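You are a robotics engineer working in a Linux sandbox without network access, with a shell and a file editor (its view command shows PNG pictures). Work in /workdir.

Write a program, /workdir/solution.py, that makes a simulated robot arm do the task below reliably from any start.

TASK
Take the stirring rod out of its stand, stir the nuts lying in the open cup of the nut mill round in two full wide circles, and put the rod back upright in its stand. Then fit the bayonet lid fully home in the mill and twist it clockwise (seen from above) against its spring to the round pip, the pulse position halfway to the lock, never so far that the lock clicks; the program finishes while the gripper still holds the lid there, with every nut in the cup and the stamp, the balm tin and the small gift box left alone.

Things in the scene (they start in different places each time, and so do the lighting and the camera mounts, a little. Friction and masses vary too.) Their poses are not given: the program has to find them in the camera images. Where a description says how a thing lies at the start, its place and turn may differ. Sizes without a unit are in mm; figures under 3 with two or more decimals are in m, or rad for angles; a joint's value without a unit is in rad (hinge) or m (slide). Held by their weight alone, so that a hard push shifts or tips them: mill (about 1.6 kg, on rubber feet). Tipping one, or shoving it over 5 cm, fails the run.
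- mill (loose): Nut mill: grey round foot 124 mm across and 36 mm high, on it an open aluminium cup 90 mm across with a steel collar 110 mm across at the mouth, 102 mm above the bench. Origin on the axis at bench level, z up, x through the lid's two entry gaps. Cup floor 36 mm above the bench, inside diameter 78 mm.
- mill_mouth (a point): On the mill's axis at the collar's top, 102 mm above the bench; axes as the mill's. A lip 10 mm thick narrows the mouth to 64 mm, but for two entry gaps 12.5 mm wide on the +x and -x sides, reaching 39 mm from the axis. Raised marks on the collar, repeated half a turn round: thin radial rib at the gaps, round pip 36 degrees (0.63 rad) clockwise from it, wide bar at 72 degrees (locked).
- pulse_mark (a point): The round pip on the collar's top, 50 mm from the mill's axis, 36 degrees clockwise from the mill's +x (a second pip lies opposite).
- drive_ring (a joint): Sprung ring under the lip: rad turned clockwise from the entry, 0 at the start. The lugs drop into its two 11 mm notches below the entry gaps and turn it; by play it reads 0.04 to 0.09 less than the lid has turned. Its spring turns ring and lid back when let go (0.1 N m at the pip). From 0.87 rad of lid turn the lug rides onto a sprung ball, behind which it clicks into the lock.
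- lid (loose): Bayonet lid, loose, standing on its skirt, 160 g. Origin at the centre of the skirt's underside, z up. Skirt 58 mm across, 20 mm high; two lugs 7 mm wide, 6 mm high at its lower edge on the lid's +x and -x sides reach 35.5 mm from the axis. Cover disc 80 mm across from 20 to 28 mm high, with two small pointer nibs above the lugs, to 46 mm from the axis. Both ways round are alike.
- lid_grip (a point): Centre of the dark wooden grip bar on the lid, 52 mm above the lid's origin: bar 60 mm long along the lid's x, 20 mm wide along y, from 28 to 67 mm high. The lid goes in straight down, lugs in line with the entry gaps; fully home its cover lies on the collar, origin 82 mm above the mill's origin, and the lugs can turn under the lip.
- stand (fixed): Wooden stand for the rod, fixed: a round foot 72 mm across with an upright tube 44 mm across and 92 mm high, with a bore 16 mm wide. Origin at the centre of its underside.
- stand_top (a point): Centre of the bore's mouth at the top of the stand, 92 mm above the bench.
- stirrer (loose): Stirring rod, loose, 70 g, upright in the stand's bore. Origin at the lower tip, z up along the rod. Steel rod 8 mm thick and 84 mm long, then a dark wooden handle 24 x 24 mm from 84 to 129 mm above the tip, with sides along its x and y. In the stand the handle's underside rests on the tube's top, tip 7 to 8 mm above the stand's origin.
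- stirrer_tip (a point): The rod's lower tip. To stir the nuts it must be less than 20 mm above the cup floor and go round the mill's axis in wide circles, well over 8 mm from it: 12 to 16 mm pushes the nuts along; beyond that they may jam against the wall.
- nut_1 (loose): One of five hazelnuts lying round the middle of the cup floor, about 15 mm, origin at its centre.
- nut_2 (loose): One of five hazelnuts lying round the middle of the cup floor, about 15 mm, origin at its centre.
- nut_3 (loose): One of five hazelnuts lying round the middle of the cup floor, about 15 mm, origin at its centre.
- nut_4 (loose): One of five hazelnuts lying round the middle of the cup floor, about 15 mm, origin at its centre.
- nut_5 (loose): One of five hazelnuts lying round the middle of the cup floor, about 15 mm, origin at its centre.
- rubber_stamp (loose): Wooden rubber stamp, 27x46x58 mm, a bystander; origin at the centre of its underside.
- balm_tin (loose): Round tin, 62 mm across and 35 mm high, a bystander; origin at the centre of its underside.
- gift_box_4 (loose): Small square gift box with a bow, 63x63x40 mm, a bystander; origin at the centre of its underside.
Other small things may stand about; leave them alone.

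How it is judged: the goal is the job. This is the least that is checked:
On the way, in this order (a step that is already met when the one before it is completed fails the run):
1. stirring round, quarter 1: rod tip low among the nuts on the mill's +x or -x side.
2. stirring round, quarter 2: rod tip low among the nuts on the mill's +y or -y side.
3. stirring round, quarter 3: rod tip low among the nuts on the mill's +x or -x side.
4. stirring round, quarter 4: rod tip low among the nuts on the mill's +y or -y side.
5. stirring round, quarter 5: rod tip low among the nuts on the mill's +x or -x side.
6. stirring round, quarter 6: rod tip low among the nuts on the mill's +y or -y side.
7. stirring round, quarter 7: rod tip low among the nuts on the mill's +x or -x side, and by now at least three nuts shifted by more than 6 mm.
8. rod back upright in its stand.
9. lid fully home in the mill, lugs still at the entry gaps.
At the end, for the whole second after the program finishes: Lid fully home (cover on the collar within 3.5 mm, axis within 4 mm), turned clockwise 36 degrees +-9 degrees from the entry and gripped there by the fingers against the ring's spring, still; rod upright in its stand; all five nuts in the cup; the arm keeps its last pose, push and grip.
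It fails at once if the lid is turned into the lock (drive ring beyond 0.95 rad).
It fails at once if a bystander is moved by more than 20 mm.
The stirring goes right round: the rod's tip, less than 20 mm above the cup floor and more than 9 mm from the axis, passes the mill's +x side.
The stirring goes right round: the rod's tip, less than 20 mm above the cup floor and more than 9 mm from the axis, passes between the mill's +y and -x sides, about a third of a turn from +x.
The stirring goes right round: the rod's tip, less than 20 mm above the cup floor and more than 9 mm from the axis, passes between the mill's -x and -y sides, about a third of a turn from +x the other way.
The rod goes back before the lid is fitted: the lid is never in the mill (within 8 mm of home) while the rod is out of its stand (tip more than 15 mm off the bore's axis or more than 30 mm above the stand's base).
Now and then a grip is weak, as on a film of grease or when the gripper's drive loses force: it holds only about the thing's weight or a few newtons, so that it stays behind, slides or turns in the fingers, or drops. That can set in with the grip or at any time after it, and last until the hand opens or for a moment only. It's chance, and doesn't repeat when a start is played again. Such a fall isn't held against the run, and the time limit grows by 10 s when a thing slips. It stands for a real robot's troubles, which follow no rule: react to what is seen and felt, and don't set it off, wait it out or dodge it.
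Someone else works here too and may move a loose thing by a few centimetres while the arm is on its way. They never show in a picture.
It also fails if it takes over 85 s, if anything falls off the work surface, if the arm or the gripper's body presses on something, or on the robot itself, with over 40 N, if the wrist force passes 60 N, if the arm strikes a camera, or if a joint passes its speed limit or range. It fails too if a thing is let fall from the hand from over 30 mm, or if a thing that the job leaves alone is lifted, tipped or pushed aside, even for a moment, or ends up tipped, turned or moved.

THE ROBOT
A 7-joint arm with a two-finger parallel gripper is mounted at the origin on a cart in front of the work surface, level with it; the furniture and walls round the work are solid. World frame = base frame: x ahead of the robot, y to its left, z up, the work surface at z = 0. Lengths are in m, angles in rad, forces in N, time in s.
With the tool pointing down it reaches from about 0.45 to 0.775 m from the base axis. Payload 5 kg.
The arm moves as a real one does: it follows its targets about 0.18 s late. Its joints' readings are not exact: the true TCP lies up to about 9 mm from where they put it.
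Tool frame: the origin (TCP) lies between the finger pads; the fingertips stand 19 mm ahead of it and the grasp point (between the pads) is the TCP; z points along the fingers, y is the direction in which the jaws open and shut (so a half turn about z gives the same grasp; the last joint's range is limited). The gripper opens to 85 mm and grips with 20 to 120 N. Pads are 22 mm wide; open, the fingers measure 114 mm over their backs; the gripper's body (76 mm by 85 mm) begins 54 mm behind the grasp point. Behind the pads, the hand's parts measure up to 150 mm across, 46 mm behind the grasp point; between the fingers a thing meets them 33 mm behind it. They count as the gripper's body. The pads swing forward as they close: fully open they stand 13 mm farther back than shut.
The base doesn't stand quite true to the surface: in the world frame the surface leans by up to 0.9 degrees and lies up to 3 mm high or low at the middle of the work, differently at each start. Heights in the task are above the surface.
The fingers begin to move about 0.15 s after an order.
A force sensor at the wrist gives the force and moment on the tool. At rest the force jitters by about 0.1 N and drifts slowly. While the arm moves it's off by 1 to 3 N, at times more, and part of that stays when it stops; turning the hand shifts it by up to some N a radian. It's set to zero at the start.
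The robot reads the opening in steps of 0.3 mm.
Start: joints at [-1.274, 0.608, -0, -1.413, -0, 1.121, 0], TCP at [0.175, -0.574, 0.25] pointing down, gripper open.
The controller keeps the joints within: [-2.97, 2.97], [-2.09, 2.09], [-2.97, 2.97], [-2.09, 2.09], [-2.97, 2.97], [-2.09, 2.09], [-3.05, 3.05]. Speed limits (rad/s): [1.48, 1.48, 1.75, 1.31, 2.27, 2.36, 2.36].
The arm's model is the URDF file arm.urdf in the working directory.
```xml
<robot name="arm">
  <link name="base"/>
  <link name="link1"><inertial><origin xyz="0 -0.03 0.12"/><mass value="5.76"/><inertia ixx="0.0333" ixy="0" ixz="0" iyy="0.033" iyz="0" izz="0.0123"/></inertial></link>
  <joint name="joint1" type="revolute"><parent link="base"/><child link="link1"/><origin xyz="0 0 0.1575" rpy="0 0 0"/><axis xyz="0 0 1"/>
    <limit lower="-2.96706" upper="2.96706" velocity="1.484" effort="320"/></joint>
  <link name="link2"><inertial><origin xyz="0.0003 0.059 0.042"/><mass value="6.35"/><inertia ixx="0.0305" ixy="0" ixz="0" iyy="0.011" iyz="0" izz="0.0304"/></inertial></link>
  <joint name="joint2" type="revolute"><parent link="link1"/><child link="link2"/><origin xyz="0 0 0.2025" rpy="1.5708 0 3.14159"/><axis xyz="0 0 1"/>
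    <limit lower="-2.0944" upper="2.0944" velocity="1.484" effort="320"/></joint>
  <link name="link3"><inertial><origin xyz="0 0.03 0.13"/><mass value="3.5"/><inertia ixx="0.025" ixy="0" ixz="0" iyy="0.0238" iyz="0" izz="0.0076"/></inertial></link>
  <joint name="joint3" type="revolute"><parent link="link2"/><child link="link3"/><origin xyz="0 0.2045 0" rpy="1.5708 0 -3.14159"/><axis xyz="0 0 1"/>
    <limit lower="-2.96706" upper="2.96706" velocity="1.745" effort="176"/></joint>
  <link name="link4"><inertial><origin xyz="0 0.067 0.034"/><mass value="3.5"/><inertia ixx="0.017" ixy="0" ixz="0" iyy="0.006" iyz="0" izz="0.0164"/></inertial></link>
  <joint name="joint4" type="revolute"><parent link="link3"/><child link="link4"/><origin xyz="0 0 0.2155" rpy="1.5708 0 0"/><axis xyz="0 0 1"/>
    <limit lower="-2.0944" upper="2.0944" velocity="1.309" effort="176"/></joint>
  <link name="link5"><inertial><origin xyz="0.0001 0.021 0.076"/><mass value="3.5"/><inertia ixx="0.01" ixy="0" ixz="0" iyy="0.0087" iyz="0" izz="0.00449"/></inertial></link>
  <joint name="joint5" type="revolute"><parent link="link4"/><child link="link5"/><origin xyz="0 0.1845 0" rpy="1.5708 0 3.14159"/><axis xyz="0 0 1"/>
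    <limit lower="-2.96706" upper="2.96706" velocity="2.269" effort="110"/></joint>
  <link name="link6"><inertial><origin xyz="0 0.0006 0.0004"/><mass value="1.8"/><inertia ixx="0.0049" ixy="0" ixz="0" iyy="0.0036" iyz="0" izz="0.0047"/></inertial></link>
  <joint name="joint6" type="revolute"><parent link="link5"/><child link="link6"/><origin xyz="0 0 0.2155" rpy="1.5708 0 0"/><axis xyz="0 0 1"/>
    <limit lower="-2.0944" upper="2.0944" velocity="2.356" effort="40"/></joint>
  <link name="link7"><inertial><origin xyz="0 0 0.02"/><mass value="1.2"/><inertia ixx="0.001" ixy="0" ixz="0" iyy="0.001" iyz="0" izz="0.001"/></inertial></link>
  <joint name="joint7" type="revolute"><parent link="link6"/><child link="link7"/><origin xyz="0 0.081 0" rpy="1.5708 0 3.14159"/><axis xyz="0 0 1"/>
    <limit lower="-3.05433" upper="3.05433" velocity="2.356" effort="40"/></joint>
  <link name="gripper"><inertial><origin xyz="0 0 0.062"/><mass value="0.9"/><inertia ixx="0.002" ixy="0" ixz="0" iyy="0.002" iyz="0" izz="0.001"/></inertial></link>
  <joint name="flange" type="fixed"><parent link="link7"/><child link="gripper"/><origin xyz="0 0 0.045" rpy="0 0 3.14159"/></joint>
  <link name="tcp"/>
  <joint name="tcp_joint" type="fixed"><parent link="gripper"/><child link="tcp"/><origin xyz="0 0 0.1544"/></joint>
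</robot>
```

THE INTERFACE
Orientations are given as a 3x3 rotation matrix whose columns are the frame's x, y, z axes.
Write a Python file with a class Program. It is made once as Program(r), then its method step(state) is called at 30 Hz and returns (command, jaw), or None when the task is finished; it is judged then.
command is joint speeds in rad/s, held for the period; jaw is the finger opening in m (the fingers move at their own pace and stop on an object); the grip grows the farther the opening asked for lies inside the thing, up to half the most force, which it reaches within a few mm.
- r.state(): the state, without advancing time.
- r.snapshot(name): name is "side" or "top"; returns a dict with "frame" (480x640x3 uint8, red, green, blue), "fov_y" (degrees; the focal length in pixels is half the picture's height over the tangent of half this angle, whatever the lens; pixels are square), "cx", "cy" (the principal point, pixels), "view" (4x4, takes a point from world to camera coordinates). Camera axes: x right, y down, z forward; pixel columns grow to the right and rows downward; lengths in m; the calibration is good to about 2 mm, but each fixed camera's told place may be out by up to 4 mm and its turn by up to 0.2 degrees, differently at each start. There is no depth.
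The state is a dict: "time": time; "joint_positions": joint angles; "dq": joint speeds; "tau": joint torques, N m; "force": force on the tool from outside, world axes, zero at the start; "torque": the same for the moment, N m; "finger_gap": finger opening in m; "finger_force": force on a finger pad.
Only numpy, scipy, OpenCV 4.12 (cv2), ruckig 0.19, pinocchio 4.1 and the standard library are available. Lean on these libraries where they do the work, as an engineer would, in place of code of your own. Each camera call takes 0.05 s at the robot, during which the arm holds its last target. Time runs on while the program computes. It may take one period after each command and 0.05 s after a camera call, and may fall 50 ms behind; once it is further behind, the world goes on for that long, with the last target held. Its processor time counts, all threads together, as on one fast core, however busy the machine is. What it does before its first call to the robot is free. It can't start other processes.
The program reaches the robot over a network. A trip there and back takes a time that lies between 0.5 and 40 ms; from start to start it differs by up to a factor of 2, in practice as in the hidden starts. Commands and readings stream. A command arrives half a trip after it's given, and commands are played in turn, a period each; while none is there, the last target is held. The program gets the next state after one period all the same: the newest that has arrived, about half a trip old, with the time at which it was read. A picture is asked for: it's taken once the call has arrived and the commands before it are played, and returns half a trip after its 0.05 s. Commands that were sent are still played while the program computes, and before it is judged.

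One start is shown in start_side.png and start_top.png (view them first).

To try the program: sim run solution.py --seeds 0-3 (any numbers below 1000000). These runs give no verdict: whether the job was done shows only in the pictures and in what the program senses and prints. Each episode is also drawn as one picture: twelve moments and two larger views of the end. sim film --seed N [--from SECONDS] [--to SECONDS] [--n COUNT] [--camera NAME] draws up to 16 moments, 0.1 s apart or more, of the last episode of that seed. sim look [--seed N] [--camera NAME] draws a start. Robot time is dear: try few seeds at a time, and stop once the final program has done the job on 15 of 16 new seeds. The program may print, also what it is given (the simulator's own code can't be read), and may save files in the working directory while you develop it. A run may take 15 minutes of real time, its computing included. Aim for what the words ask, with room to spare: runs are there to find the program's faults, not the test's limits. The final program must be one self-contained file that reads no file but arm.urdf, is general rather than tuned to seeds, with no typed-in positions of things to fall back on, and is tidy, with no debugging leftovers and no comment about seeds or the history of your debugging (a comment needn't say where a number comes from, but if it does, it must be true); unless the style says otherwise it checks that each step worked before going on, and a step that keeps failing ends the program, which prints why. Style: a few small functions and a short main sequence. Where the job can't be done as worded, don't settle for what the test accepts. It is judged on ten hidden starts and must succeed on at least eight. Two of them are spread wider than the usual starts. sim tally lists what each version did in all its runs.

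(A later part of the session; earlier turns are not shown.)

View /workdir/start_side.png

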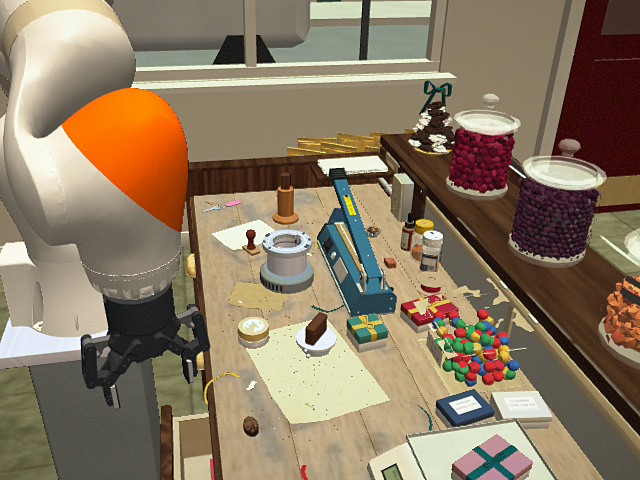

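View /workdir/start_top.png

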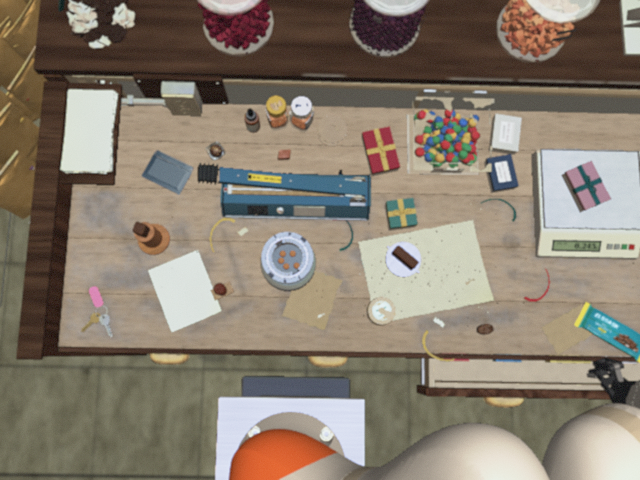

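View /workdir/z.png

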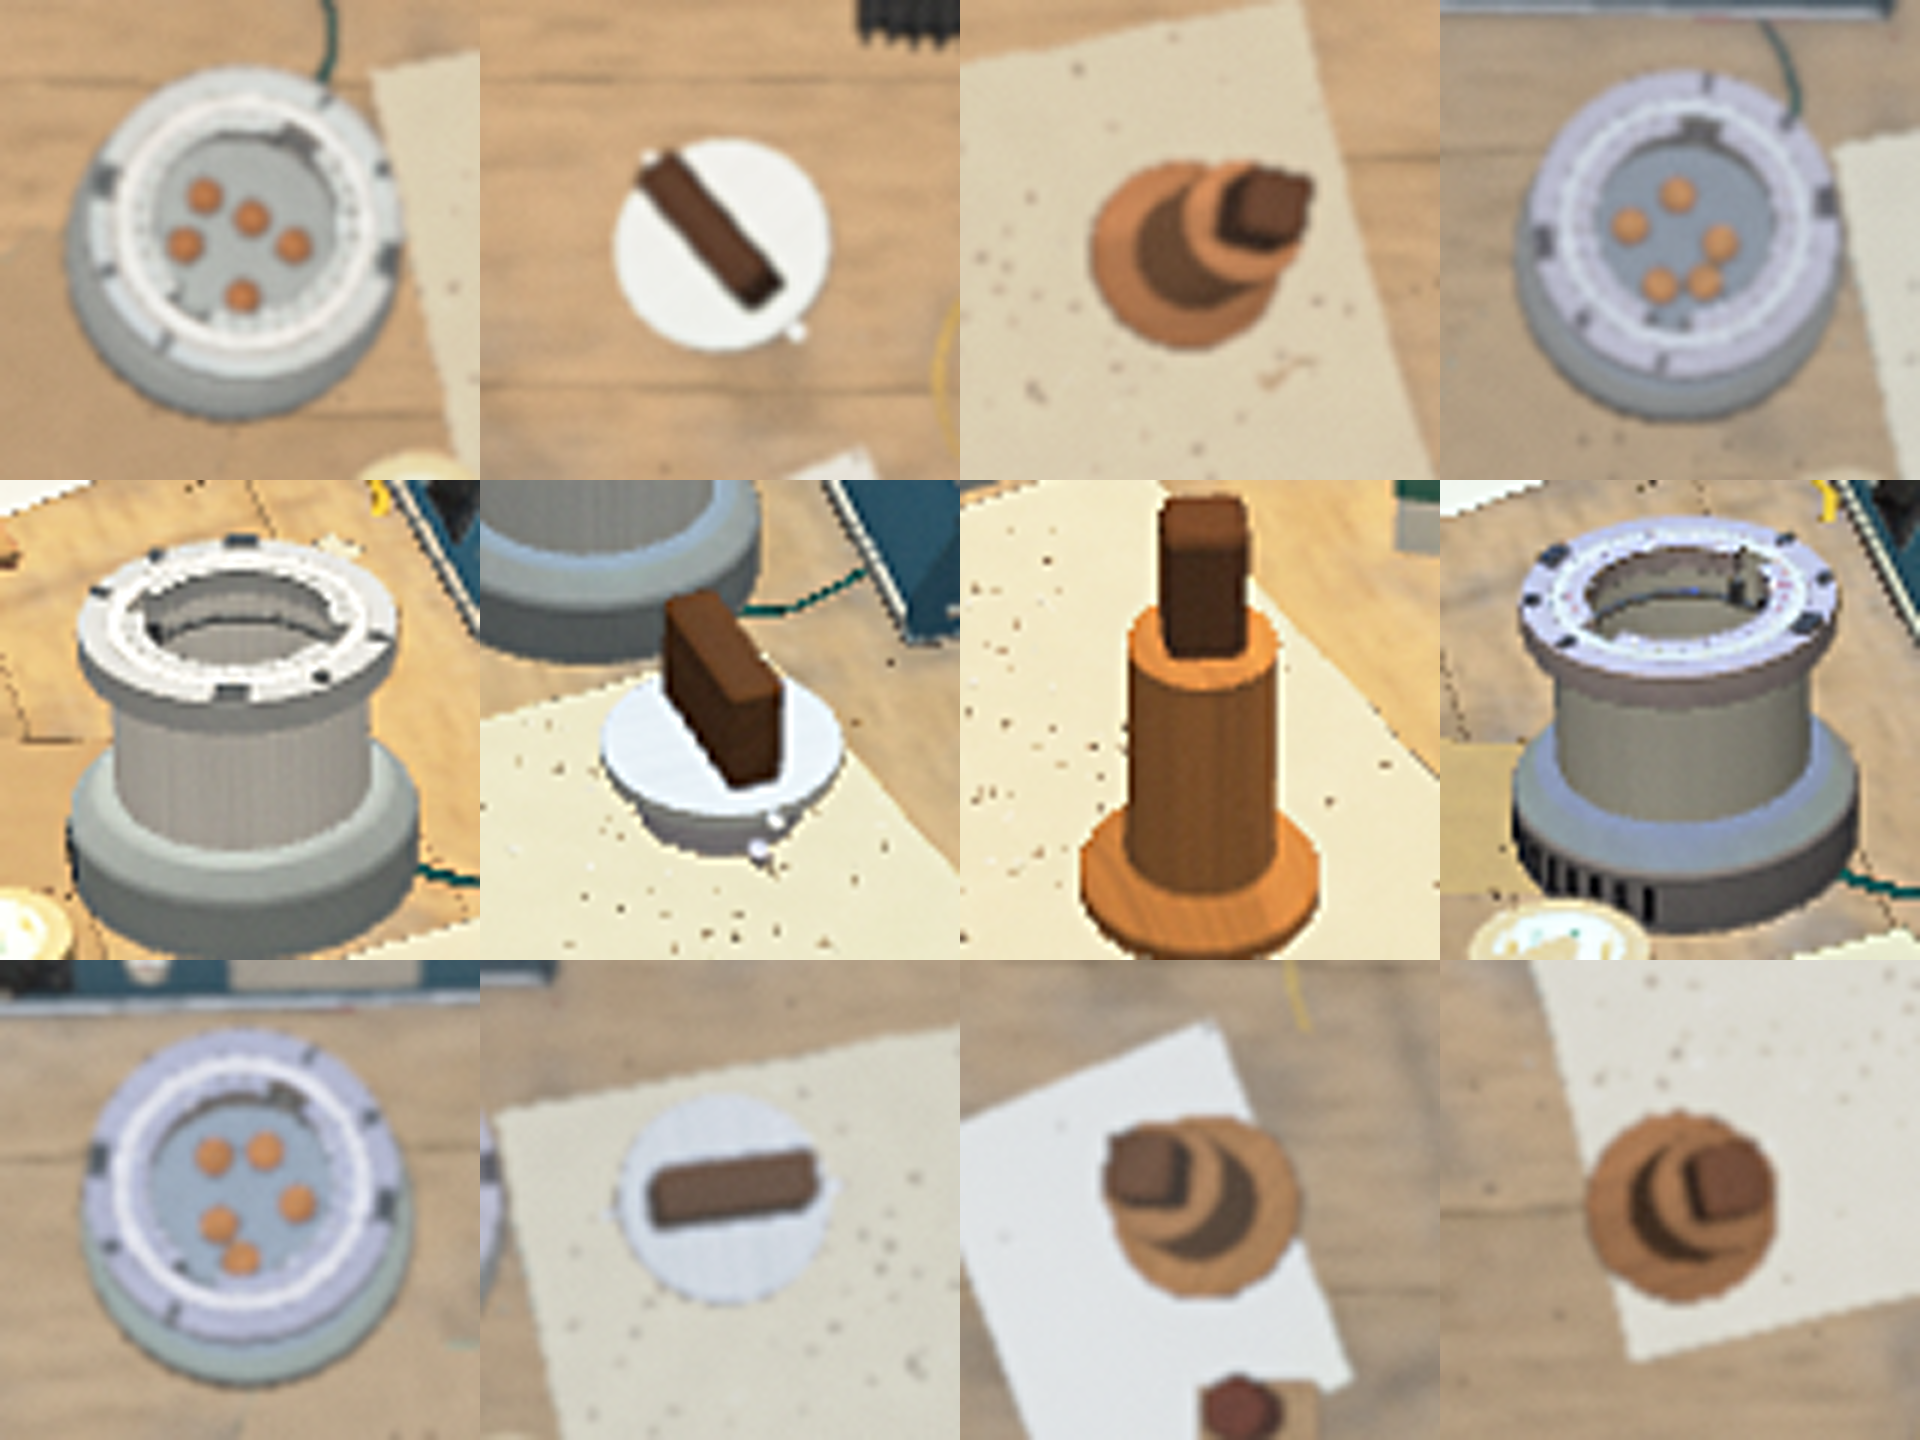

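```bash
cd /workdir; cat > vis.py <<'E'
import numpy as np, cv2
from scipy.optimize import least_squares
from scipy.spatial.transform import Rotation
cv2.setNumThreads(1)
UP = np.array([0.0, 0.0, 1.0])

def unit(v): return v / np.linalg.norm(v, axis=-1, keepdims=True)
def turn(yaw): 
    c, s = np.cos(yaw), np.sin(yaw)
    return np.array([[c, -s, 0], [s, c, 0], [0, 0, 1.0]])

class View:
    def __init__(self, shot):
        self.image = shot["frame"].astype(np.float32)
        self.f = 0.5 * self.image.shape[0] / np.tan(np.radians(shot["fov_y"]) / 2)
        self.centre = np.array([shot["cx"], shot["cy"]], float)
        self.R, self.t = shot["view"][:3, :3], shot["view"][:3, 3]
        self.eye = -self.R.T @ self.t
    def project(self, p):
        c = p @ self.R.T + self.t
        return self.f * c[..., :2] / c[..., 2:] + self.centre
    def ray(self, uv):
        return unit(np.append((uv - self.centre) / self.f, 1.0) @ self.R)
    def sample(self, uv):
        uv = uv.astype(np.float32)
        return cv2.remap(self.image, uv, None, cv2.INTER_LINEAR, borderMode=cv2.BORDER_REPLICATE)
    def plan(self, z):
        corner = np.array([AREA_MIN[0], AREA_MIN[1], z])
        K = np.array([[self.f, 0, self.centre[0]], [0, self.f, self.centre[1]], [0, 0, 1]])
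        H = K @ np.column_stack([self.R[:, 0] * CELL, self.R[:, 1] * CELL, self.R @ corner + self.t])
        size = tuple(np.round((AREA_MAX - AREA_MIN) / CELL).astype(int))
        return cv2.warpPerspective(self.image, H, size, flags=cv2.INTER_LINEAR | cv2.WARP_INVERSE_MAP, borderMode=cv2.BORDER_REPLICATE)

AREA_MIN, AREA_MAX, CELL = np.array([0.32, -0.56]), np.array([0.88, 0.56]), 0.002

def kernel_grid(radius):
    n = int(radius / CELL) + 3
    y, x = np.mgrid[-n:n + 1, -n:n + 1] * CELL
    return np.hypot(x, y), np.arctan2(y, x)

def circle_map(view, radius, z):
    img = view.plan(z)
    gx, gy = cv2.Sobel(img, -1, 1, 0, scale=1/8), cv2.Sobel(img, -1, 0, 1, scale=1/8)
    one = np.ones((1, 3), np.float32)
    xx, yy, xy = (cv2.transform(a, one) for a in (gx * gx, gy * gy, gx * gy))
    norm = xx + yy + 60
    r, a = kernel_grid(radius)
    ring = np.exp(-0.5 * ((r - radius) / 0.0015) ** 2); ring /= ring.sum()
    return cv2.filter2D((xx - yy) / norm, -1, ring * np.cos(2 * a)) + cv2.filter2D(2 * xy / norm, -1, ring * np.sin(2 * a))

def disc_mean(img, r0, r1):
    r, _ = kernel_grid(r1)
    k = ((r >= r0) & (r <= r1)).astype(np.float32)
    return cv2.filter2D(img, -1, k / k.sum())

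def grey(img): return cv2.cvtColor(img, cv2.COLOR_RGB2GRAY)

def dark_map(view, z, r_dark, r0, r1):
    g = grey(view.plan(z))
    a, b = disc_mean(g, 0, r_dark), disc_mean(g, r0, r1)
    return (b - a) / (b + 20)

def peaks(score, n):
    score = score.copy(); out = []
    for _ in range(n):
        _, v, _, at = cv2.minMaxLoc(score)
        out.append((AREA_MIN + np.array(at) * CELL, v))
        cv2.circle(score, at, 10, -9, -1)
    return out

def mill_map(v): return circle_map(v, .055, .102) + .7*circle_map(v, .032, .102) + .7*circle_map(v, .062, .015)
def stand_map(v): return circle_map(v, .036, .010) + circle_map(v, .022, .092) + dark_map(v, .137, .010, .018, .03)
def lid_map(v): return circle_map(v, .040, .028) + 1.5*dark_map(v, .055, .009, .028, .038)
E
cat > ld.py <<'E'
import numpy as np,cv2
def load(s,n,k=0):
    d=np.load(f'data/s{s:03d}.npz'); return dict(frame=d[f'{n}_frame{k}'],fov_y=float(d[n+'_fov_y']),cx=float(d[n+'_cx']),cy=float(d[n+'_cy']),view=d[n+'_view'])
E
cat > t1.py <<'E'
from vis import *; from ld import *; import time
for s in range(16):
    v=View(load(s,'top')); t=time.process_time()
    print(s,' | '.join(' '.join(f'({p[0]:.3f},{p[1]:.3f}) {x:.2f}' for p,x in peaks(m(v),2)) for m in (mill_map,stand_map,lid_map)), round(time.process_time()-t,2))
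E
python t1.py
```

```text
0 (0.432,-0.090) 1.51 (0.410,-0.096) 0.80 | (0.458,-0.360) 1.79 (0.368,0.150) 1.00 | (0.550,0.272) 1.69 (0.878,0.282) 1.09 0.25
1 (0.448,0.142) 1.54 (0.432,0.128) 0.99 | (0.526,-0.290) 1.69 (0.336,0.176) 1.10 | (0.494,0.278) 1.61 (0.858,0.284) 1.04 0.23
2 (0.468,0.028) 1.59 (0.448,0.024) 0.86 | (0.438,0.326) 1.48 (0.346,0.172) 1.09 | (0.596,-0.258) 1.61 (0.876,0.284) 1.17 0.23
3 (0.448,-0.118) 1.56 (0.430,-0.108) 0.88 | (0.480,-0.384) 1.58 (0.466,-0.124) 0.99 | (0.416,0.288) 1.40 (0.626,0.202) 1.03 0.23
4 (0.466,0.004) 1.42 (0.446,0.002) 0.94 | (0.484,-0.234) 1.78 (0.476,0.012) 1.03 | (0.466,0.274) 1.50 (0.486,-0.232) 1.07 0.22
5 (0.436,-0.072) 1.66 (0.416,-0.070) 0.83 | (0.484,-0.416) 1.59 (0.454,-0.070) 1.14 | (0.494,0.298) 1.69 (0.496,-0.424) 1.00 0.22
6 (0.454,-0.086) 1.51 (0.434,-0.082) 0.76 | (0.400,0.220) 1.82 (0.474,-0.088) 1.08 | (0.464,-0.228) 1.22 (0.402,0.220) 1.08 0.19
7 (0.434,-0.032) 1.38 (0.414,-0.030) 0.68 | (0.370,-0.202) 1.91 (0.378,0.162) 0.87 | (0.608,0.326) 1.63 (0.370,-0.206) 1.07 0.19
8 (0.428,-0.108) 1.64 (0.408,-0.102) 0.85 | (0.414,0.240) 1.89 (0.436,-0.118) 1.20 | (0.452,-0.254) 1.58 (0.418,0.238) 1.27 0.19
9 (0.442,-0.016) 1.57 (0.422,-0.018) 0.78 | (0.370,0.356) 1.47 (0.460,-0.010) 1.13 | (0.506,-0.222) 1.49 (0.878,0.282) 1.04 0.19
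10 (0.436,-0.046) 1.59 (0.416,-0.042) 0.89 | (0.436,-0.296) 1.85 (0.454,-0.046) 1.13 | (0.454,0.250) 1.36 (0.438,-0.298) 1.06 0.19
11 (0.458,0.112) 1.60 (0.440,0.098) 0.93 | (0.386,-0.198) 1.94 (0.466,0.122) 1.05 | (0.464,0.312) 1.71 (0.390,-0.198) 1.12 0.18
12 (0.448,0.018) 1.62 (0.428,0.016) 0.99 | (0.322,-0.380) 1.14 (0.460,0.024) 0.97 | (0.484,0.396) 1.60 (0.320,-0.384) 1.04 0.19
13 (0.438,-0.094) 1.50 (0.420,-0.084) 0.68 | (0.446,0.320) 1.45 (0.450,-0.100) 1.05 | (0.486,-0.294) 1.36 (0.876,0.286) 1.09 0.2
14 (0.434,0.000) 1.60 (0.414,0.002) 0.76 | (0.376,0.330) 1.65 (0.446,0.000) 1.03 | (0.442,-0.250) 1.44 (0.628,0.206) 1.04 0.18
15 (0.446,0.146) 1.55 (0.428,0.132) 0.97 | (0.552,0.318) 1.40 (0.452,0.158) 0.92 | (0.574,-0.362) 1.36 (0.876,0.286) 0.88 0.17
```

```bash
cd /workdir; sed -i 's/np.array(\[0.32, -0.56\]), np.array(\[0.88, 0.56\])/np.array([0.22, -0.56]), np.array([0.78, 0.56])/' vis.py; cat >> vis.py <<'E'

# outlines: (points, tangents) in the thing's own frame, given the eye in that frame
def circle(radius, z, eye=None, n=48, half=np.pi/2):
    a = np.linspace(0, 2 * np.pi, n, endpoint=False) if eye is None else np.arctan2(eye[1], eye[0]) + np.linspace(-half, half, n // 2)
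    c, s = np.cos(a), np.sin(a)
    return np.column_stack([radius * c, radius * s, np.full_like(a, z)]), np.column_stack([-s, c, 0 * a])

def segment(a, b, step=0.003):
    a, b = np.array(a, float), np.array(b, float)
    n = max(2, int(np.linalg.norm(b - a) / step))
    return a + np.linspace(0.2, 0.8, n)[:, None] * (b - a), np.tile(unit(b - a), (n, 1))

def flanks(radius, z0, z1, eye):
    side = radius * unit(np.cross(UP, eye))
    return [segment(s + z0 * UP, s + z1 * UP) for s in (side, -side)]

def box(hx, hy, z0, z1, eye):
    corners = np.array([[x, y, z] for x in (-hx, hx) for y in (-hy, hy) for z in (z0, z1)])
    rays = corners - eye
    w = unit(rays.mean(0)); u = unit(np.cross(w, [0.3, 0.5, 0.1])); v = np.cross(w, u)
    flat = (rays @ np.column_stack([u, v])) / (rays @ w)[:, None]
    hull = corners[cv2.convexHull(flat.astype(np.float32) * 1000, returnPoints=False).ravel()]
    return [segment(a, b) for a, b in zip(hull, np.roll(hull, 1, 0))]

def steep(eye): return unit(eye)[2] > 0.8

def mill_outline(eye):
    parts = [circle(.055, .102, n=72), circle(.032, .102, -eye)]
    return parts + ([] if steep(eye) else flanks(.045, .04, .075, eye) + [circle(.062, .002, eye)])
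def stand_outline(eye):
    return [circle(.036, .010, eye, half=2.0), circle(.022, .092, eye)] + ([] if steep(eye) else flanks(.022, .015, .092, eye))
def handle_outline(eye): return box(.0115, .0115, .084, .129, eye)
def lid_outline(eye): return box(.030, .010, .028, .067, eye) + [circle(.040, .028)]

def find_edges(view, outline, p, R, reach):
    pts, tans = (np.vstack(a) for a in zip(*outline((view.eye - p) @ R)))
    world = pts @ R.T + p
    uv = view.project(world)
    normal = unit(view.project(world + 1e-4 * tans @ R.T) - uv)[:, ::-1] * [1, -1]
    s = np.arange(-reach - 1, reach + 1.01, 0.25)
    along = normal[:, ::-1] * [-1, 1]
    prof = sum(view.sample((uv + k * along)[:, None] + s[None, :, None] * normal[:, None]) for k in (-0.7, 0, 0.7)) / 3
    g = np.linalg.norm(prof[:, 6:] - prof[:, :-6], axis=2); s = s[3:-3]
    peak = (g[:, 1:-1] >= g[:, 2:]) & (g[:, 1:-1] >= g[:, :-2])
    merit = peak * np.sqrt(g[:, 1:-1]) * np.exp(-0.5 * (s[1:-1] / reach) ** 2)
    i = merit.argmax(1) + 1; k = np.arange(len(i))
    a, b, c = g[k, i - 1], g[k, i], g[k, i + 1]
    off = s[i] + 0.25 * np.clip(0.5 * (a - c) / np.minimum(a - 2 * b + c, -1e-6), -1, 1)
    weight = np.clip(b / 40, 0, 1) * (merit.max(1) > 0)
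    return pts, normal, uv + off[:, None] * normal, weight, off

def fit(views, outline, pose_of, x0, reaches=(3, 2, 1.5), prior=None):
    x = np.array(x0, float)
    for reach in reaches:
        edges = [find_edges(v, outline, *pose_of(x), reach) for v in views]
        def residual(x):
            p, R = pose_of(x)
            return np.concatenate([w * ((v.project(pts @ R.T + p) - uv) * n).sum(1) for v, (pts, n, uv, w, _) in zip(views, edges)] + [(x - x0) * 5])
        x = least_squares(residual, x, loss="soft_l1", f_scale=0.3, x_scale='jac', max_nfev=8).x
    edges = [find_edges(v, outline, *pose_of(x), 1.5) for v in views]
    return x, np.mean(np.concatenate([w * np.exp(-0.5 * (off / 0.6) ** 2) for *_, w, off in edges]))

def on_bench(x): return np.array([x[0], x[1], 0.0]), turn(x[2])

def mark_profile(view, p):
    a = np.radians(np.arange(360.0)); 
    r = np.linspace(.048, .052, 5)[:, None]
    pts = p + np.stack([r * np.cos(a), r * np.sin(a), .103 + 0 * r * a], -1)
    g = view.sample(view.project(pts)).mean((0, 2))
    return np.clip(1 - g / np.median(g), -0.05, 0.5)
def mill_yaw(profile):
    d = (np.arange(360.0) + 90) % 180 - 90
    t = sum(h * np.exp(-0.5 * ((d + at) / w) ** 2) for at, w, h in ((0, 1.8, .7), (36, 2.3, .8), (72, 4, 1.)))
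    t -= t.mean(); t/=np.linalg.norm(t)
    c = np.array([np.roll(t, k) @ profile for k in range(180)]) / np.linalg.norm(profile - profile.mean())
    k = c.argmax(); a, b, e = c[k - 1], c[k], c[(k + 1) % 180]
    return np.radians(k + 0.5 * (a - e) / (a - 2 * b + e)), b
E
cat > t2.py <<'E'
from vis import *; from ld import *; import time
tiles=[]
def tile(v,outline,x,h=36,k=4):
    p,R=on_bench(x); pts=np.vstack([a for a,b in outline((v.eye-p)@R)])@R.T+p
    uv=v.project(pts); c=np.round((uv.min(0)+uv.max(0))/2).astype(int)
    im=cv2.resize(cv2.getRectSubPix(v.image,(2*h+1,2*h+1),tuple(c.astype(float))),None,fx=k,fy=k,interpolation=cv2.INTER_CUBIC).clip(0,255).astype(np.uint8)[...,::-1].copy()
    for u in uv: cv2.circle(im,tuple(np.round((u-c+h+.5)*k-.5).astype(int)),1,(0,255,0),-1)
    return im
for s in range(16):
    T=View(load(s,'top')); S=View(load(s,'side')); t=time.process_time(); row=[]; o=f'{s:2d}'
    for m,outl,yaws in ((mill_map,mill_outline,[0]),(stand_map,stand_outline,[0]),(stand_map,handle_outline,np.arange(4)*np.pi/8),(lid_map,lid_outline,np.arange(8)*np.pi/8)):
        p=peaks(m(T),1)[0][0]
        x,q=max((fit([T],outl,on_bench,[*p,y]) for y in yaws),key=lambda a:a[1])
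        xs,qs=max((fit([S],outl,on_bench,x+[a,b,0],(4,3,2,1.5)) for a in (-.005,.005) for b in (-.01,0,.01)),key=lambda a:a[1])
        o+=f' | {x[0]:.3f} {x[1]:6.3f} q{q:.2f} d {(xs-x)[0]*1e3:5.1f} {(xs-x)[1]*1e3:5.1f} q{qs:.2f}'
        if outl is mill_outline:
            for v,xx in((T,x),(S,xs)):
                y,c=mill_yaw(mark_profile(v,on_bench(xx)[0])); o+=f' y{np.degrees(y):5.1f} {c:.2f}'
        elif len(yaws)>1: o+=f' y{np.degrees(x[2]):5.1f} {np.degrees(xs[2]-x[2]):5.1f}'
        row+=[tile(T,outl,x,k=3),tile(S,outl,xs,k=3)]
    print(o); tiles.append(np.hstack(row))
cv2.imwrite('z.png',np.vstack(tiles[:7]))
E
python t2.py
```

View /workdir/z.png

```text
 0 | 0.432 -0.092 q0.73 d  -3.9   3.0 q0.88 y146.5 0.96 y146.5 0.92 | 0.458 -0.360 q0.74 d  -4.5  -2.7 q0.75 | 0.460 -0.362 q0.64 d  -1.8  12.0 q0.80 y 51.5  14.9 | 0.550  0.272 q0.81 d  -4.4   7.4 q0.74 y 43.6   3.0
 1 | 0.449  0.143 q0.70 d   4.7 -10.6 q0.86 y  2.6 0.96 y  2.4 0.84 | 0.525 -0.291 q0.66 d   4.2 -11.5 q0.86 | 0.527 -0.294 q0.80 d   5.8  -1.4 q0.76 y 11.8 -13.4 | 0.494  0.279 q0.76 d   4.4 -17.6 q0.67 y 41.5   3.2
 2 | 0.469  0.027 q0.80 d  -2.8   6.2 q0.89 y 32.5 0.95 y 33.1 0.88 | 0.437  0.325 q0.82 d  -4.7  -2.5 q0.80 | 0.439  0.327 q0.78 d   0.0  19.4 q0.59 y-24.5 -39.8 | 0.595 -0.258 q0.76 d  -2.8   1.8 q0.68 y -9.6 -10.4
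 3 | 0.449 -0.118 q0.69 d  -0.1  -7.7 q0.74 y164.7 0.96 y164.9 0.90 | 0.481 -0.385 q0.78 d  -1.2  -7.3 q0.74 | 0.481 -0.388 q0.81 d   0.1   2.0 q0.78 y  8.6 -21.3 | 0.417  0.290 q0.62 d   1.3 -12.1 q0.67 y 96.0   4.2
 4 | 0.466  0.005 q0.68 d   1.7  -3.9 q0.90 y151.0 0.95 y151.1 0.92 | 0.484 -0.233 q0.74 d   3.6  -5.4 q0.85 | 0.486 -0.235 q0.86 d   5.6   7.9 q0.72 y 23.9  24.1 | 0.468  0.274 q0.57 d   1.5  -4.8 q0.75 y 92.0  25.9
 5 | 0.437 -0.073 q0.77 d  -1.4   0.4 q0.85 y 29.7 0.96 y 29.9 0.88 | 0.485 -0.416 q0.73 d  -1.1  -9.6 q0.82 | 0.486 -0.419 q0.76 d  -0.3  -0.7 q0.75 y 16.5 -22.3 | 0.493  0.298 q0.68 d  -1.4   8.9 q0.74 y142.6  -9.4
 6 | 0.455 -0.085 q0.80 d   4.9  10.3 q0.86 y171.5 0.95 y171.0 0.88 | 0.401  0.219 q0.67 d   6.6  11.5 q0.85 | 0.402  0.221 q0.70 d   7.6  20.3 q0.85 y  4.4  -4.9 | 0.466 -0.229 q0.59 d   4.3   9.0 q0.70 y105.4 -10.9
 7 | 0.436 -0.032 q0.74 d  -1.1   5.0 q0.83 y161.2 0.94 y161.3 0.90 | 0.369 -0.203 q0.69 d  -2.6  -3.4 q0.89 | 0.368 -0.206 q0.87 d  -0.5   7.8 q0.71 y 11.5  -7.9 | 0.608  0.326 q0.74 d   1.7  14.8 q0.91 y 72.5   6.0
 8 | 0.428 -0.109 q0.85 d   1.6   0.4 q0.88 y 14.6 0.96 y 14.4 0.88 | 0.414  0.240 q0.67 d   2.4  -2.8 q0.86 | 0.415  0.243 q0.73 d   3.3   5.0 q0.84 y 80.8  -5.9 | 0.453 -0.254 q0.65 d   1.4   0.3 q0.81 y 91.5 -12.6
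 9 | 0.443 -0.015 q0.81 d  -9.2  -1.6 q0.88 y 19.1 0.96 y 18.6 0.88 | 0.369  0.355 q0.59 d  -9.1  -5.2 q0.91 | 0.371  0.358 q0.81 d  -8.4   1.3 q0.49 y 61.1  -8.2 | 0.508 -0.223 q0.52 d  -8.8  -0.4 q0.67 y 54.4   8.7
10 | 0.436 -0.046 q0.77 d  -1.1   9.1 q0.85 y170.9 0.95 y170.4 0.89 | 0.436 -0.296 q0.68 d  -1.1   2.9 q0.79 | 0.438 -0.298 q0.75 d   0.7  13.3 q0.74 y 22.2 -13.9 | 0.454  0.250 q0.76 d  -1.5  12.0 q0.73 y 53.3   2.1
11 | 0.457  0.112 q0.77 d   5.2   0.9 q0.89 y170.5 0.96 y171.2 0.87 | 0.386 -0.198 q0.70 d   6.5  -0.1 q0.87 | 0.388 -0.199 q0.76 d   7.0  13.4 q0.78 y 64.1   7.6 | 0.465  0.314 q0.59 d   4.5  -1.6 q0.61 y147.2  -9.0
12 | 0.448  0.019 q0.83 d  -2.7   0.2 q0.90 y146.0 0.96 y146.8 0.90 | 0.324 -0.380 q0.74 d  -0.5  -1.1 q0.79 | 0.324 -0.382 q0.79 d   0.2  13.3 q0.78 y -3.4   2.5 | 0.483  0.396 q0.71 d  -5.1  -4.6 q0.71 y 59.1   6.5
13 | 0.438 -0.095 q0.78 d  -8.1  -0.5 q0.88 y 10.7 0.96 y  9.8 0.88 | 0.447  0.319 q0.81 d  -6.9   3.0 q0.90 | 0.448  0.322 q0.85 d  -6.0   9.0 q0.69 y 52.3  -0.0 | 0.485 -0.294 q0.56 d  -8.2  -3.3 q0.62 y 31.4  10.5
14 | 0.435  0.001 q0.76 d  -1.4 -10.7 q0.83 y 34.3 0.96 y 34.7 0.88 | 0.377  0.330 q0.74 d  -0.7 -18.7 q0.89 | 0.378  0.333 q0.76 d  -1.4 -11.6 q0.64 y 41.7 -20.5 | 0.443 -0.251 q0.69 d  -1.4  -7.5 q0.62 y132.6  -8.7
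15 | 0.447  0.146 q0.82 d  -0.3  -6.8 q0.85 y148.7 0.97 y148.5 0.91 | 0.551  0.319 q0.71 d   0.5  -5.3 q0.86 | 0.554  0.321 q0.81 d   3.9   1.7 q0.70 y 25.0 -36.1 | 0.575 -0.361 q0.54 d  -3.3 -12.6 q0.77 y 54.8   8.3
```

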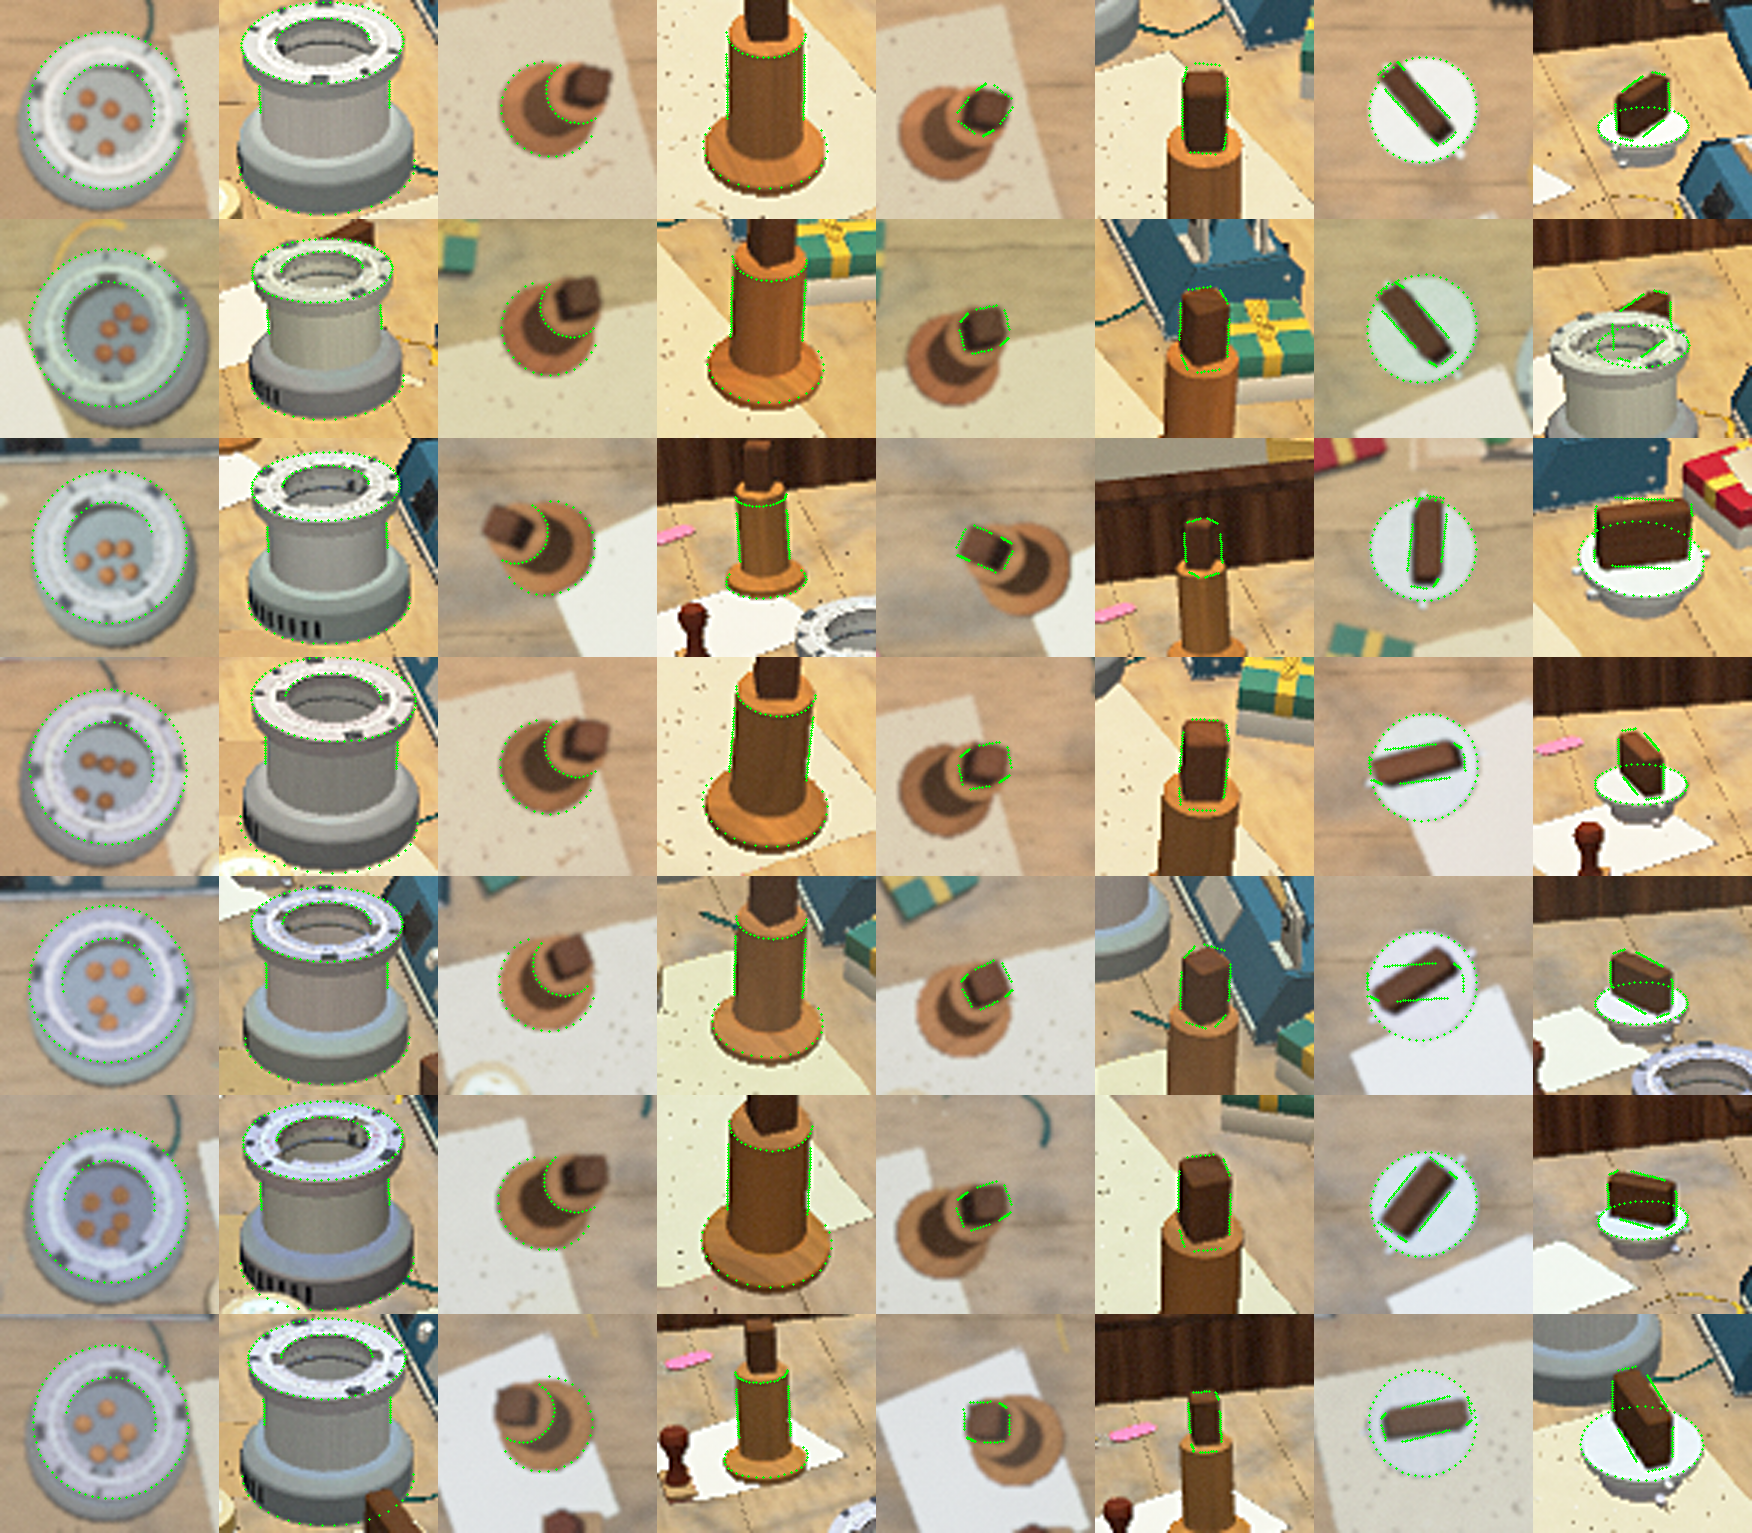

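```bash
cd /workdir; python - <<'E'
s=open('vis.py').read()
a=s.index('def fit('); b=s.index('def on_bench')
s=s[:a]+'''def fit(views, outline, pose_of, x0, reaches=(3, 2, 1.5)):
    x = np.array(x0, float)
    for reach in reaches:
        edges = [find_edges(v, outline, *pose_of(x), reach) for v in views]
        def residual(x):
            p, R = pose_of(x)
            return np.concatenate([((v.project(pts @ R.T + p) - uv) * n).sum(1) for v, (pts, n, uv, _, _) in zip(views, edges)])
        r, weight = residual(x), np.concatenate([e[3] for e in edges])
        J = np.column_stack([(residual(x + d) - r) / 1e-5 for d in 1e-5 * np.eye(len(x))])
        dx = 0 * x
        for _ in range(5):
            w = weight / (1 + ((r + J @ dx) / (0.35 * reach)) ** 2)
            dx = -np.linalg.solve((J.T * w) @ J + 10 * np.eye(len(x)), (J.T * w) @ r)
        x += dx
    edges = [find_edges(v, outline, *pose_of(x), 1.5) for v in views]
    return x, np.mean(np.concatenate([w * np.exp(-0.5 * (off / 0.6) ** 2) for *_, w, off in edges]))

'''+s[b:]
s=s.replace("box(.0115, .0115, .084, .129, eye)","box(.0115, .0115, .092, .137, eye)")
open('vis.py','w').write(s)
E
python t2.py
cat > mot.py <<'E'
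import numpy as np, pinocchio as pin, ruckig
DT=1/30
def down(yaw):
    c,s=np.cos(yaw),np.sin(yaw); return np.array([[c,s,0],[s,-c,0],[0,0,-1.]])
m=pin.buildModelFromUrdf('arm.urdf'); d=m.createData(); F=m.getFrameId('tcp')
q=np.array([-1.274, 0.608, -0, -1.413, -0, 1.121, 0])
pin.framesForwardKinematics(m,d,q); print(d.oMf[F])
E
python mot.py
```

View /workdir/z.png

```text
 0 | 0.433 -0.092 q0.72 d  -4.1   3.2 q0.88 y146.5 0.96 y146.5 0.92 | 0.458 -0.360 q0.73 d  -4.2  -1.6 q0.80 | 0.458 -0.360 q0.62 d  -3.4   0.6 q0.81 y 51.1  16.4 | 0.550  0.272 q0.81 d  -4.4   7.0 q0.74 y 43.7   3.1
 1 | 0.449  0.143 q0.70 d   5.0 -10.2 q0.87 y  2.6 0.96 y  2.4 0.83 | 0.525 -0.291 q0.66 d   4.4 -11.0 q0.86 | 0.526 -0.292 q0.80 d   3.4 -13.3 q0.74 y 12.9 -16.4 | 0.494  0.279 q0.76 d   4.5 -17.7 q0.66 y 41.6   4.0
 2 | 0.468  0.027 q0.80 d  -2.7   6.3 q0.88 y 32.5 0.95 y 33.1 0.88 | 0.437  0.325 q0.81 d  -2.6  12.1 q0.91 | 0.438  0.326 q0.82 d  -5.3   2.9 q0.68 y 64.9  18.8 | 0.595 -0.258 q0.76 d  -2.9   1.7 q0.68 y170.2  -9.6
 3 | 0.449 -0.118 q0.68 d  -0.1  -7.7 q0.74 y164.7 0.96 y164.9 0.90 | 0.481 -0.385 q0.78 d  -0.8  -6.3 q0.80 | 0.479 -0.386 q0.79 d  -2.5 -10.9 q0.75 y  9.1 -23.1 | 0.417  0.290 q0.62 d   1.3 -12.3 q0.67 y 95.7   4.4
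 4 | 0.466  0.005 q0.68 d   2.0  -4.0 q0.91 y151.0 0.96 y151.2 0.92 | 0.484 -0.234 q0.74 d   3.7  -5.1 q0.85 | 0.485 -0.234 q0.85 d   4.4  -0.7 q0.77 y 24.4 -18.3 | 0.468  0.274 q0.57 d   1.5  -4.9 q0.76 y 92.1  25.7
 5 | 0.437 -0.073 q0.77 d  -1.2   0.2 q0.85 y 29.7 0.95 y 29.9 0.88 | 0.485 -0.416 q0.73 d  -1.0  -8.9 q0.84 | 0.485 -0.417 q0.74 d   0.4  -5.4 q0.76 y 18.0 -23.8 | 0.493  0.298 q0.68 d  -1.5   8.6 q0.74 y139.8  -7.1
 6 | 0.455 -0.085 q0.81 d   5.0  10.4 q0.86 y171.5 0.95 y171.0 0.89 | 0.401  0.219 q0.67 d   6.6  11.6 q0.85 | 0.401  0.220 q0.70 d   5.9   4.6 q0.87 y  4.3  -5.7 | 0.466 -0.230 q0.59 d   4.2   9.0 q0.70 y105.4 -10.9
 7 | 0.436 -0.032 q0.73 d  -1.1   5.0 q0.83 y161.2 0.94 y161.3 0.90 | 0.369 -0.203 q0.73 d  -2.8  -2.1 q0.90 | 0.368 -0.205 q0.86 d  -0.3   3.8 q0.76 y 13.8 -10.7 | 0.608  0.326 q0.74 d   1.7  14.8 q0.91 y 72.3   6.2
 8 | 0.428 -0.109 q0.86 d   1.6   0.5 q0.88 y 14.6 0.96 y 14.4 0.88 | 0.414  0.241 q0.72 d   1.9  -3.0 q0.88 | 0.414  0.241 q0.70 d   1.1 -10.7 q0.84 y  2.9  -3.0 | 0.453 -0.254 q0.65 d   1.3   0.3 q0.81 y 92.4 -13.5
 9 | 0.443 -0.015 q0.81 d  -9.0  -1.3 q0.88 y 19.1 0.97 y 18.6 0.88 | 0.369  0.355 q0.59 d  -9.0  -5.0 q0.91 | 0.371  0.357 q0.80 d  -8.9 -15.7 q0.51 y 61.9 -37.2 | 0.508 -0.224 q0.55 d  -8.3  -0.0 q0.68 y 57.8   5.4
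10 | 0.437 -0.046 q0.77 d  -1.2   9.0 q0.84 y170.9 0.95 y170.4 0.89 | 0.436 -0.296 q0.69 d  -1.1   3.3 q0.79 | 0.437 -0.296 q0.74 d   0.8   7.7 q0.75 y 23.1 -16.2 | 0.454  0.250 q0.76 d  -1.5  11.9 q0.73 y 53.4   2.1
11 | 0.457  0.111 q0.77 d   5.7   1.3 q0.89 y170.6 0.96 y171.2 0.87 | 0.387 -0.198 q0.77 d   5.9   0.6 q0.88 | 0.387 -0.197 q0.72 d   6.1   2.1 q0.78 y 62.2  10.5 | 0.465  0.314 q0.60 d   4.3  -1.2 q0.61 y146.7  -9.6
12 | 0.448  0.019 q0.83 d  -2.5   0.5 q0.90 y146.1 0.96 y146.8 0.90 | 0.324 -0.380 q0.73 d  -0.3  -0.7 q0.79 | 0.323 -0.380 q0.77 d  -0.3   2.9 q0.78 y -2.1   0.3 | 0.483  0.396 q0.71 d  -5.0  -4.7 q0.71 y 59.1   6.6
13 | 0.438 -0.095 q0.78 d  -8.0  -0.4 q0.88 y 10.7 0.96 y  9.8 0.88 | 0.447  0.319 q0.81 d  -7.4   0.8 q0.89 | 0.448  0.320 q0.83 d  -7.7  -8.0 q0.72 y 53.1   1.1 | 0.486 -0.294 q0.59 d  -8.9  -3.0 q0.62 y 34.3   7.6
14 | 0.435  0.001 q0.76 d  -1.3 -10.5 q0.82 y 34.3 0.96 y 34.7 0.88 | 0.377  0.330 q0.74 d  -0.6 -17.9 q0.90 | 0.377  0.331 q0.72 d  -0.2 -12.9 q0.52 y 36.2 -17.2 | 0.443 -0.251 q0.70 d  -1.7  -7.3 q0.63 y132.5  -8.7
15 | 0.446  0.146 q0.83 d  -0.1  -6.7 q0.85 y148.7 0.97 y148.4 0.91 | 0.551  0.319 q0.71 d   0.5  -5.2 q0.86 | 0.552  0.319 q0.78 d  -0.9 -13.9 q0.65 y 27.9  30.0 | 0.574 -0.362 q0.55 d  -2.8 -12.3 q0.77 y 54.9   8.2
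  R =
     0.29246    -0.956278  -0.00011811
   -0.956278     -0.29246  0.000392624
    -0.00041 -1.88136e-06           -1
  p =  0.175458 -0.573713  0.250271
```

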